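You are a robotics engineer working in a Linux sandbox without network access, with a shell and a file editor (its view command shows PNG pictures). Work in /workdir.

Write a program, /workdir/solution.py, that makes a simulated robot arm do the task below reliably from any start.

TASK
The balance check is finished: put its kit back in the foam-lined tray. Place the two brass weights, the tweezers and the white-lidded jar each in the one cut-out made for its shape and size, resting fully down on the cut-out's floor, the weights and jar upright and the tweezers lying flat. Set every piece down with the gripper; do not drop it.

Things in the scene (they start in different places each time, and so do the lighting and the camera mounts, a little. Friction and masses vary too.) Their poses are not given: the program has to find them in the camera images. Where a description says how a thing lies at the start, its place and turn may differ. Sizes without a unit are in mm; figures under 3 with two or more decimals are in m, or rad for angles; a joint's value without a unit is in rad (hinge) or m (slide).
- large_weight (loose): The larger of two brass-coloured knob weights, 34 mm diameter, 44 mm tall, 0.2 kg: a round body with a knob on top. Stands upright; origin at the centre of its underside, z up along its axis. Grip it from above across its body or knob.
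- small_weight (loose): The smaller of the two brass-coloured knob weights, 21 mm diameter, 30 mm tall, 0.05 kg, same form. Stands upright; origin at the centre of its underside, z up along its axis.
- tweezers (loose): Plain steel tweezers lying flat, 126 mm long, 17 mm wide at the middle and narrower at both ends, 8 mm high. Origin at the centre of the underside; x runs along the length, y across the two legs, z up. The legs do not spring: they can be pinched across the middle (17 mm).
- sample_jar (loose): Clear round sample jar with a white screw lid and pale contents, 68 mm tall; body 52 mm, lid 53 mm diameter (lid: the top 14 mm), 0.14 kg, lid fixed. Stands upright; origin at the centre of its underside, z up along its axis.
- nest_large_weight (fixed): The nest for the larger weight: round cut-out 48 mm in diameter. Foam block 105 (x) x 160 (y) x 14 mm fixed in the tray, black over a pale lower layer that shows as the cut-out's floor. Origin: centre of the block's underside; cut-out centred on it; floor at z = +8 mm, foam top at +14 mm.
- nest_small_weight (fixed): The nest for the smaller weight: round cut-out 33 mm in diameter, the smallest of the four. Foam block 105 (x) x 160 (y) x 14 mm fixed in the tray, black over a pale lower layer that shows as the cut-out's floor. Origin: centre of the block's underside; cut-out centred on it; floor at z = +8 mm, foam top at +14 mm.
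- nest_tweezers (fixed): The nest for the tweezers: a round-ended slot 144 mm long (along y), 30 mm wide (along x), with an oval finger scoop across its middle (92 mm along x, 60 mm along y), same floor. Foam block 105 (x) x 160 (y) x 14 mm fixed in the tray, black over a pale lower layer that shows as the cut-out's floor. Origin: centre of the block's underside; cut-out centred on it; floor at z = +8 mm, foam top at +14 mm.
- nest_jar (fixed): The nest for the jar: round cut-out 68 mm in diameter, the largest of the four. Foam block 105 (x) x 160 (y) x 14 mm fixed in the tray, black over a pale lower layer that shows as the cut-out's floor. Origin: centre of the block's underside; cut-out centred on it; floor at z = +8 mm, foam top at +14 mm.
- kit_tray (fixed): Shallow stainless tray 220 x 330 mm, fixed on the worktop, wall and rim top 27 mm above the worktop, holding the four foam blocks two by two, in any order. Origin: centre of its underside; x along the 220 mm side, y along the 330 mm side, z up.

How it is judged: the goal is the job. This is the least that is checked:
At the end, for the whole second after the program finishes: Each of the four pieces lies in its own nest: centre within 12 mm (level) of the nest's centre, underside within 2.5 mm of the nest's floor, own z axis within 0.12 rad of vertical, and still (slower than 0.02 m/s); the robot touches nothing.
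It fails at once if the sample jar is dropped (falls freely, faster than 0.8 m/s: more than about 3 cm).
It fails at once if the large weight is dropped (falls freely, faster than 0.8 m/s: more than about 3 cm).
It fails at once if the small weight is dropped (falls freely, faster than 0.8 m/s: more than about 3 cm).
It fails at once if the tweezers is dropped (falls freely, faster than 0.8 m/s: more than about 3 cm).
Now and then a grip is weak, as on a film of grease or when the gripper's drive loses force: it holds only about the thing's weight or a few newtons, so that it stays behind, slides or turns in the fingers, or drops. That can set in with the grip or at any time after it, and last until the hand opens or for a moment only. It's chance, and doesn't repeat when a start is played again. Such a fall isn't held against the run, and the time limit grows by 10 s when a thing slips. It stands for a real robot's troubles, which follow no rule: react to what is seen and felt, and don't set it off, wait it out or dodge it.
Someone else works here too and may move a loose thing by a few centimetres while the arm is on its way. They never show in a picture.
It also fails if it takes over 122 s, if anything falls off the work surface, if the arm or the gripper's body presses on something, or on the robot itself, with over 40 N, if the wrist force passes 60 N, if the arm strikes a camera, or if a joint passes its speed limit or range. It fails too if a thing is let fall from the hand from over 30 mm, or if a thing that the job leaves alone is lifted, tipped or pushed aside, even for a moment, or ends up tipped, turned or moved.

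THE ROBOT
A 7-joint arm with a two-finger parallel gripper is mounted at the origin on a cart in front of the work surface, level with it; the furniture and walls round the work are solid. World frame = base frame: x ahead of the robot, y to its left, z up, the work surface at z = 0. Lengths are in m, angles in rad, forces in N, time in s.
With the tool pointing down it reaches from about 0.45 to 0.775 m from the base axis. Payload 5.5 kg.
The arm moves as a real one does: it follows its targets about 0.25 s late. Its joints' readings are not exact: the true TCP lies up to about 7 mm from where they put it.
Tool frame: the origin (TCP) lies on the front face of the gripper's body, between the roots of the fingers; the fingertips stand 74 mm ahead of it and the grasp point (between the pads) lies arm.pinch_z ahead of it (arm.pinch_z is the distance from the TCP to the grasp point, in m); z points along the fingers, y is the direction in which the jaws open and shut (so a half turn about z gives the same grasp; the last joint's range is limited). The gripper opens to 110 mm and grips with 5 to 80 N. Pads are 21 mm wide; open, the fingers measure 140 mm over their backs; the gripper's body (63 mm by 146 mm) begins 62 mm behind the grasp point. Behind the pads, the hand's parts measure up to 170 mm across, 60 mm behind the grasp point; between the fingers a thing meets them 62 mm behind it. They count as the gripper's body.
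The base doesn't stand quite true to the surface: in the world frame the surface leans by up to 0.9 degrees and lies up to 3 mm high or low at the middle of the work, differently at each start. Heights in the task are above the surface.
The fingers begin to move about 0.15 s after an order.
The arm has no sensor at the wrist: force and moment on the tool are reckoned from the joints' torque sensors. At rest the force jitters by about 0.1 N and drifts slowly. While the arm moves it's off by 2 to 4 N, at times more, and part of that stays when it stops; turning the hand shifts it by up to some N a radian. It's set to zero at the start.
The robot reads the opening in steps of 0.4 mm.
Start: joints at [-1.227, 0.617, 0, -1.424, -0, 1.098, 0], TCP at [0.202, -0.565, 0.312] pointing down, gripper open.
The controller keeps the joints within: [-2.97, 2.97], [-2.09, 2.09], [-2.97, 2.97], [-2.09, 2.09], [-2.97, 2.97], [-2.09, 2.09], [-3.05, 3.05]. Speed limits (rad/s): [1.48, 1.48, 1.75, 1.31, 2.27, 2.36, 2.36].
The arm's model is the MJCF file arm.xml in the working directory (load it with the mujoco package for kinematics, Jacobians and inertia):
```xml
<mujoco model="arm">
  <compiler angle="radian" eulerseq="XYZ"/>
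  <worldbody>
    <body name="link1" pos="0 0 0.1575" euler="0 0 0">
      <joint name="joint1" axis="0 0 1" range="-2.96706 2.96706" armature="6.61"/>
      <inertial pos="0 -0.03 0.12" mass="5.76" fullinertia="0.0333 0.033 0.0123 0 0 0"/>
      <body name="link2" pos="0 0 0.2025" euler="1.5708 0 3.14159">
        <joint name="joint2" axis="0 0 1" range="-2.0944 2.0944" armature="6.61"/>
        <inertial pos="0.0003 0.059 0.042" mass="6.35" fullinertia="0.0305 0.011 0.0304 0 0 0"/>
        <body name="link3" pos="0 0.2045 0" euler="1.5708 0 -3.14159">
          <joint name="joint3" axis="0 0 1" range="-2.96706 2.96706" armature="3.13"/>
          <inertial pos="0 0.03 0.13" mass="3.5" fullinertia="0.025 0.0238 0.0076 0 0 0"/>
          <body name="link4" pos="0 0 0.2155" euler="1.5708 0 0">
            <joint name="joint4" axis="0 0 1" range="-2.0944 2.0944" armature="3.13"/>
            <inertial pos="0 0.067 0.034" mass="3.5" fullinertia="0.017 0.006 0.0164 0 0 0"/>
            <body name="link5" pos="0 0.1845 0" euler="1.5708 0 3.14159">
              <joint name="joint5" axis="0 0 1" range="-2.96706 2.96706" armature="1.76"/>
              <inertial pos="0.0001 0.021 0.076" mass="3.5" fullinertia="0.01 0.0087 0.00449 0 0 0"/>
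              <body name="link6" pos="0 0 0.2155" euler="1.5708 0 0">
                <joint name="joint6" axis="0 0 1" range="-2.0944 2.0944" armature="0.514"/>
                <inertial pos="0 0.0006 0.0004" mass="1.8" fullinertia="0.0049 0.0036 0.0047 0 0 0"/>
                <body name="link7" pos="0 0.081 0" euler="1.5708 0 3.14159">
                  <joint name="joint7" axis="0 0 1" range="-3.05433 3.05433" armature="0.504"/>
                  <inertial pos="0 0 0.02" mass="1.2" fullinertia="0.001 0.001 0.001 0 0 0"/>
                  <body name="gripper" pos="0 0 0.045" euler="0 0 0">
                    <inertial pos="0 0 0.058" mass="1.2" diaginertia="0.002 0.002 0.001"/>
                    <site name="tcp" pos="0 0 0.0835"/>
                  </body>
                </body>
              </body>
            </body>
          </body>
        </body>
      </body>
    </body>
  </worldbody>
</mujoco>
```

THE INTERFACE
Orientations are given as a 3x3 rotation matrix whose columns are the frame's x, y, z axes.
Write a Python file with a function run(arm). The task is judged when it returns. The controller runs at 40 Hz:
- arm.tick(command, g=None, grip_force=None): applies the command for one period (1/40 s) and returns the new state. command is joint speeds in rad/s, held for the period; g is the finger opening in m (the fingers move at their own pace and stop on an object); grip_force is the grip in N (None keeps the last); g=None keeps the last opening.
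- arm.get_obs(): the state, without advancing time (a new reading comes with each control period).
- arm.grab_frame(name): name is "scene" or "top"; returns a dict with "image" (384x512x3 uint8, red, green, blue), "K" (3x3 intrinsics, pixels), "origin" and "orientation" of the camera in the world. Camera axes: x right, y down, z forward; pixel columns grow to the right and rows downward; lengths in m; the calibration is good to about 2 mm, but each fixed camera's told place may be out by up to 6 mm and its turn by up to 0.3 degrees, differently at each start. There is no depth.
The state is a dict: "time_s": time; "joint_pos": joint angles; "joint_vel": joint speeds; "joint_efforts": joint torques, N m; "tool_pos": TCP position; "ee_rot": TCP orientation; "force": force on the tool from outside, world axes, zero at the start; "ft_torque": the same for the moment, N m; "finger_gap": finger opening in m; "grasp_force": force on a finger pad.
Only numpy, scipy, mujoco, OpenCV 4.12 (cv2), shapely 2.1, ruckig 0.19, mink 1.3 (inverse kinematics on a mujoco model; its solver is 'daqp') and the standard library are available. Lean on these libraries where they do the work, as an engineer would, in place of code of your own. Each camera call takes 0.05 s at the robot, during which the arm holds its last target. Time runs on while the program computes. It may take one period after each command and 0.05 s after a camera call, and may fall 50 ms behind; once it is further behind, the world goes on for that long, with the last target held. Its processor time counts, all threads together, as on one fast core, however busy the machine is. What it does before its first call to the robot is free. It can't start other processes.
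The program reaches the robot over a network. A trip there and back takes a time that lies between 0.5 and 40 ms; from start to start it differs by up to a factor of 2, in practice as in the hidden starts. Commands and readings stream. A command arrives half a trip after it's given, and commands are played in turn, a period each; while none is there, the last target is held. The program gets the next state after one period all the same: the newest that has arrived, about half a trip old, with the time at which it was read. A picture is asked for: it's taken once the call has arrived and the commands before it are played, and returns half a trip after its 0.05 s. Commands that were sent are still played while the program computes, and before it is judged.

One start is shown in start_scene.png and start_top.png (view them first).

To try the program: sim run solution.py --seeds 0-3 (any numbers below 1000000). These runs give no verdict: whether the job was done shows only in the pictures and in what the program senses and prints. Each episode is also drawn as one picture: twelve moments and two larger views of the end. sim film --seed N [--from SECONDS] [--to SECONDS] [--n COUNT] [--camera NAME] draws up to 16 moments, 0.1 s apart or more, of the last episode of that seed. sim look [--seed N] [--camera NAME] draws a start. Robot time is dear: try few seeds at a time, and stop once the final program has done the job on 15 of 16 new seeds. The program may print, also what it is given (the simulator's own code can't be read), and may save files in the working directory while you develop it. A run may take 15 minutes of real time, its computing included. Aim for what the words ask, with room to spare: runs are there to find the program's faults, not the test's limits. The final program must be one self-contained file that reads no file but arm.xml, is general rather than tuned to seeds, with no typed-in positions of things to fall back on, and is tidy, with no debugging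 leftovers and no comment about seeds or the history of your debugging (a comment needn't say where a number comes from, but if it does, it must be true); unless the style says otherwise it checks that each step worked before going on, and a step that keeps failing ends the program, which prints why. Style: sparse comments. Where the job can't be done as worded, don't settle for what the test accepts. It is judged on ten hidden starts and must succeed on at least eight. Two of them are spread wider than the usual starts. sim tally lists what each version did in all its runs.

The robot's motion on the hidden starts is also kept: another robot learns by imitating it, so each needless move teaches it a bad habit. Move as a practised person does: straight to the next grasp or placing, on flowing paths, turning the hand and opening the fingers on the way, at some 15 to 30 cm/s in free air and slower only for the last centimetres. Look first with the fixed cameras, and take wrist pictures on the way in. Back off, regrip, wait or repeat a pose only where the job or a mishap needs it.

View /workdir/start_scene.png

View /workdir/start_top.png

```bash
cd /workdir; ls -la; sim --help; sim run --help; sim look --help; sim film --help; nproc; python -V
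```

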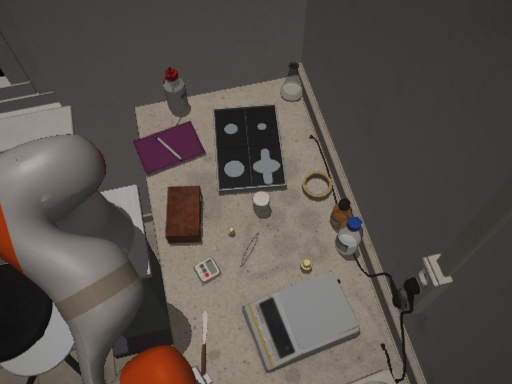

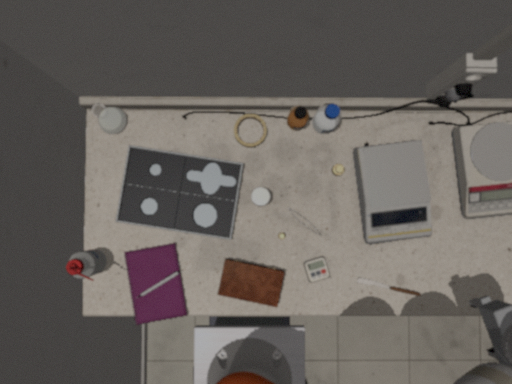

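```text
total 540
drwxr-xr-x  3 agent agent   4096 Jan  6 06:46 .
drwxr-xr-x 23 root  root    4096 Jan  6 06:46 ..
-rw-r--r--  1 agent agent   2241 Jan  1  1970 arm.xml
drwxr-xr-x  2 agent agent   4096 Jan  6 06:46 pics
-rw-r--r--  1 agent agent 255117 Jan  1  1970 start_scene.png
-rw-r--r--  1 agent agent 276406 Jan  1  1970 start_top.png
usage: sim [-h] {run,look,film,tally} ...

positional arguments:
  {run,look,film,tally}

options:
  -h, --help            show this help message and exit
usage: sim run [-h] [--seeds SEEDS] [--film] program

positional arguments:
  program

options:
  -h, --help     show this help message and exit
  --seeds SEEDS
  --film
usage: sim look [-h] [--seed SEED] [--camera CAMERA]

options:
  -h, --help       show this help message and exit
  --seed SEED
  --camera CAMERA
usage: sim film [-h] [--seed SEED] [--from START] [--to STOP] [--n N]
                [--camera CAMERA]

options:
  -h, --help       show this help message and exit
  --seed SEED
  --from START
  --to STOP
  --n N
  --camera CAMERA
4
Python 3.13.15
```

```bash
cd /workdir; mkdir -p data; cat > probe.py <<'E'
import numpy as np, pickle, time, os
def run(arm):
    o=arm.get_obs(); print(o, arm.pinch_z, [a for a in dir(arm) if not a.startswith('__')])
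    fr={n:[arm.grab_frame(n) for i in range(3)] for n in('top','scene')}
    for n in fr: print(n,{k:v for k,v in fr[n][0].items() if k!='image'})
    k=len(os.listdir('data'))
    pickle.dump(fr,open('data/f%03d.pkl'%k,'wb')); print('saved',k)
E
time sim run probe.py --seeds 0-1; ls data pics; time sim look --seed 2; ls pics
```

```text
seed 0: ran (1.62 s)
  peaks (forces smoothed over 0.04 s; joint_speed as a share of its limit): {'wrist_N': 0.03, 'joint_speed': 0.0}
  printed:
    {'time_s': 0.0, 'joint_pos': array([-1.22700186e+00,  6.17299129e-01,  3.64464869e-06, -1.42439885e+00,
           -3.32132582e-08,  1.09829467e+00,  3.55433699e-06]), 'joint_vel': array([-0.00155755, -0.00080135, -0.00141909, -0.00031593,  0.00069773,
            0.0022228 ,  0.00018928]), 'joint_efforts': array([-1.54761321e-01, -5.99257767e+01, -6.02636280e-01,  2.47180933e+01,
           -6.41606729e-01,  3.08668054e-03,  1.84454615e-02]), 'tool_pos': array([ 0.20220849, -0.56480381,  0.31151109]), 'ee_rot': array([[-3.37060970e-01,  9.41482666e-01,  5.41263625e-04],
           [ 9.41481462e-01,  3.37061404e-01, -1.50567398e-03],
           [-1.60000503e-03,  2.08573837e-06, -9.99998720e-01]]), 'force': array([0., 0., 0.]), 'ft_torque': array([-0.00146493, -0.00094757, -0.00220349]), 'grasp_force': 0.0, 'finger_gap': 0.11041000000000001} 0.0615 ['Unreachable', 'get_obs', 'grab_frame', 'pinch_z', 'tick']
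    top {'K': array([[495.70589882,   0.        , 255.63327833],
           [  0.        , 495.70589882, 193.66814254],
           [  0.        ,   0.        ,   1.        ]]), 'origin': array([ 0.45902017, -0.01029963,  1.44266986]), 'orientation': array([[ 0.00268948, -0.99874968,  0.0499184 ],
           [-0.99997217, -0.00233867,  0.00708459],
           [-0.00695899, -0.04993606, -0.99872817]])}
    scene {'K': array([[493.81624299,   0.        , 256.69472877],
           [  0.        , 493.81624299, 195.25303517],
           [  0.        ,   0.        ,   1.        ]]), 'origin': array([ 0.36393203, -0.73891015,  1.38716104]), 'orientation': array([[ 0.97503842, -0.20367676,  0.08840729],
           [-0.22120975, -0.85676473,  0.46585453],
           [-0.0191395 , -0.47378262, -0.88043382]])}
    saved 1
seed 1: ran (1.62 s)
  peaks (forces smoothed over 0.04 s; joint_speed as a share of its limit): {'wrist_N': 0.03, 'joint_speed': 0.0}
  printed:
    {'time_s': 0.0, 'joint_pos': array([-1.22699957e+00,  6.17301271e-01,  4.68160569e-07, -1.42440114e+00,
            6.15648744e-07,  1.09830072e+00, -9.44131313e-07]), 'joint_vel': array([-0.00127511, -0.00022295,  0.0015831 ,  0.00086002,  0.00133001,
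            0.00122812,  0.00063404]), 'joint_efforts': array([ 7.23086666e-01, -6.00567009e+01, -1.68679393e-01,  2.46677310e+01,
           -5.77921561e-01,  2.68551216e-02,  1.81376936e-02]), 'tool_pos': array([ 0.20220758, -0.56480173,  0.31150898]), 'ee_rot': array([[-3.37064647e-01,  9.41481352e-01,  5.36543005e-04],
           [ 9.41480163e-01,  3.37065074e-01, -1.49623068e-03],
           [-1.58952320e-03,  8.18127798e-07, -9.99998737e-01]]), 'force': array([0., 0., 0.]), 'ft_torque': array([ 0.00217442, -0.00497498,  0.0014719 ]), 'grasp_force': 0.0, 'finger_gap': 0.11041000000000001} 0.0615 ['Unreachable', 'get_obs', 'grab_frame', 'pinch_z', 'tick']
    top {'K': array([[495.70589882,   0.        , 255.63327833],
           [  0.        , 495.70589882, 193.66814254],
           [  0.        ,   0.        ,   1.        ]]), 'origin': array([ 0.47625285, -0.00776645,  1.43589795]), 'orientation': array([[-0.01924017, -0.99970652,  0.01472012],
           [-0.999794  ,  0.01914251, -0.00674693],
           [ 0.00646317, -0.0148469 , -0.99986889]])}
    scene {'K': array([[493.81624299,   0.        , 256.69472877],
           [  0.        , 493.81624299, 195.25303517],
           [  0.        ,   0.        ,   1.        ]]), 'origin': array([ 0.39706043, -0.70777359,  1.39515175]), 'orientation': array([[ 0.97427161, -0.20473807,  0.09421864],
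           [-0.22501802, -0.86005347,  0.45790275],
           [-0.01271706, -0.46732254, -0.88399543]])}
    saved 0
2 run
data:
f000.pkl
f001.pkl

pics:
picture: /workdir/pics/look_1.png
look_1.png

real	0m4.696s
user	0m0.023s
sys	0m0.004s

real	0m1.681s
user	0m0.020s
sys	0m0.004s
```

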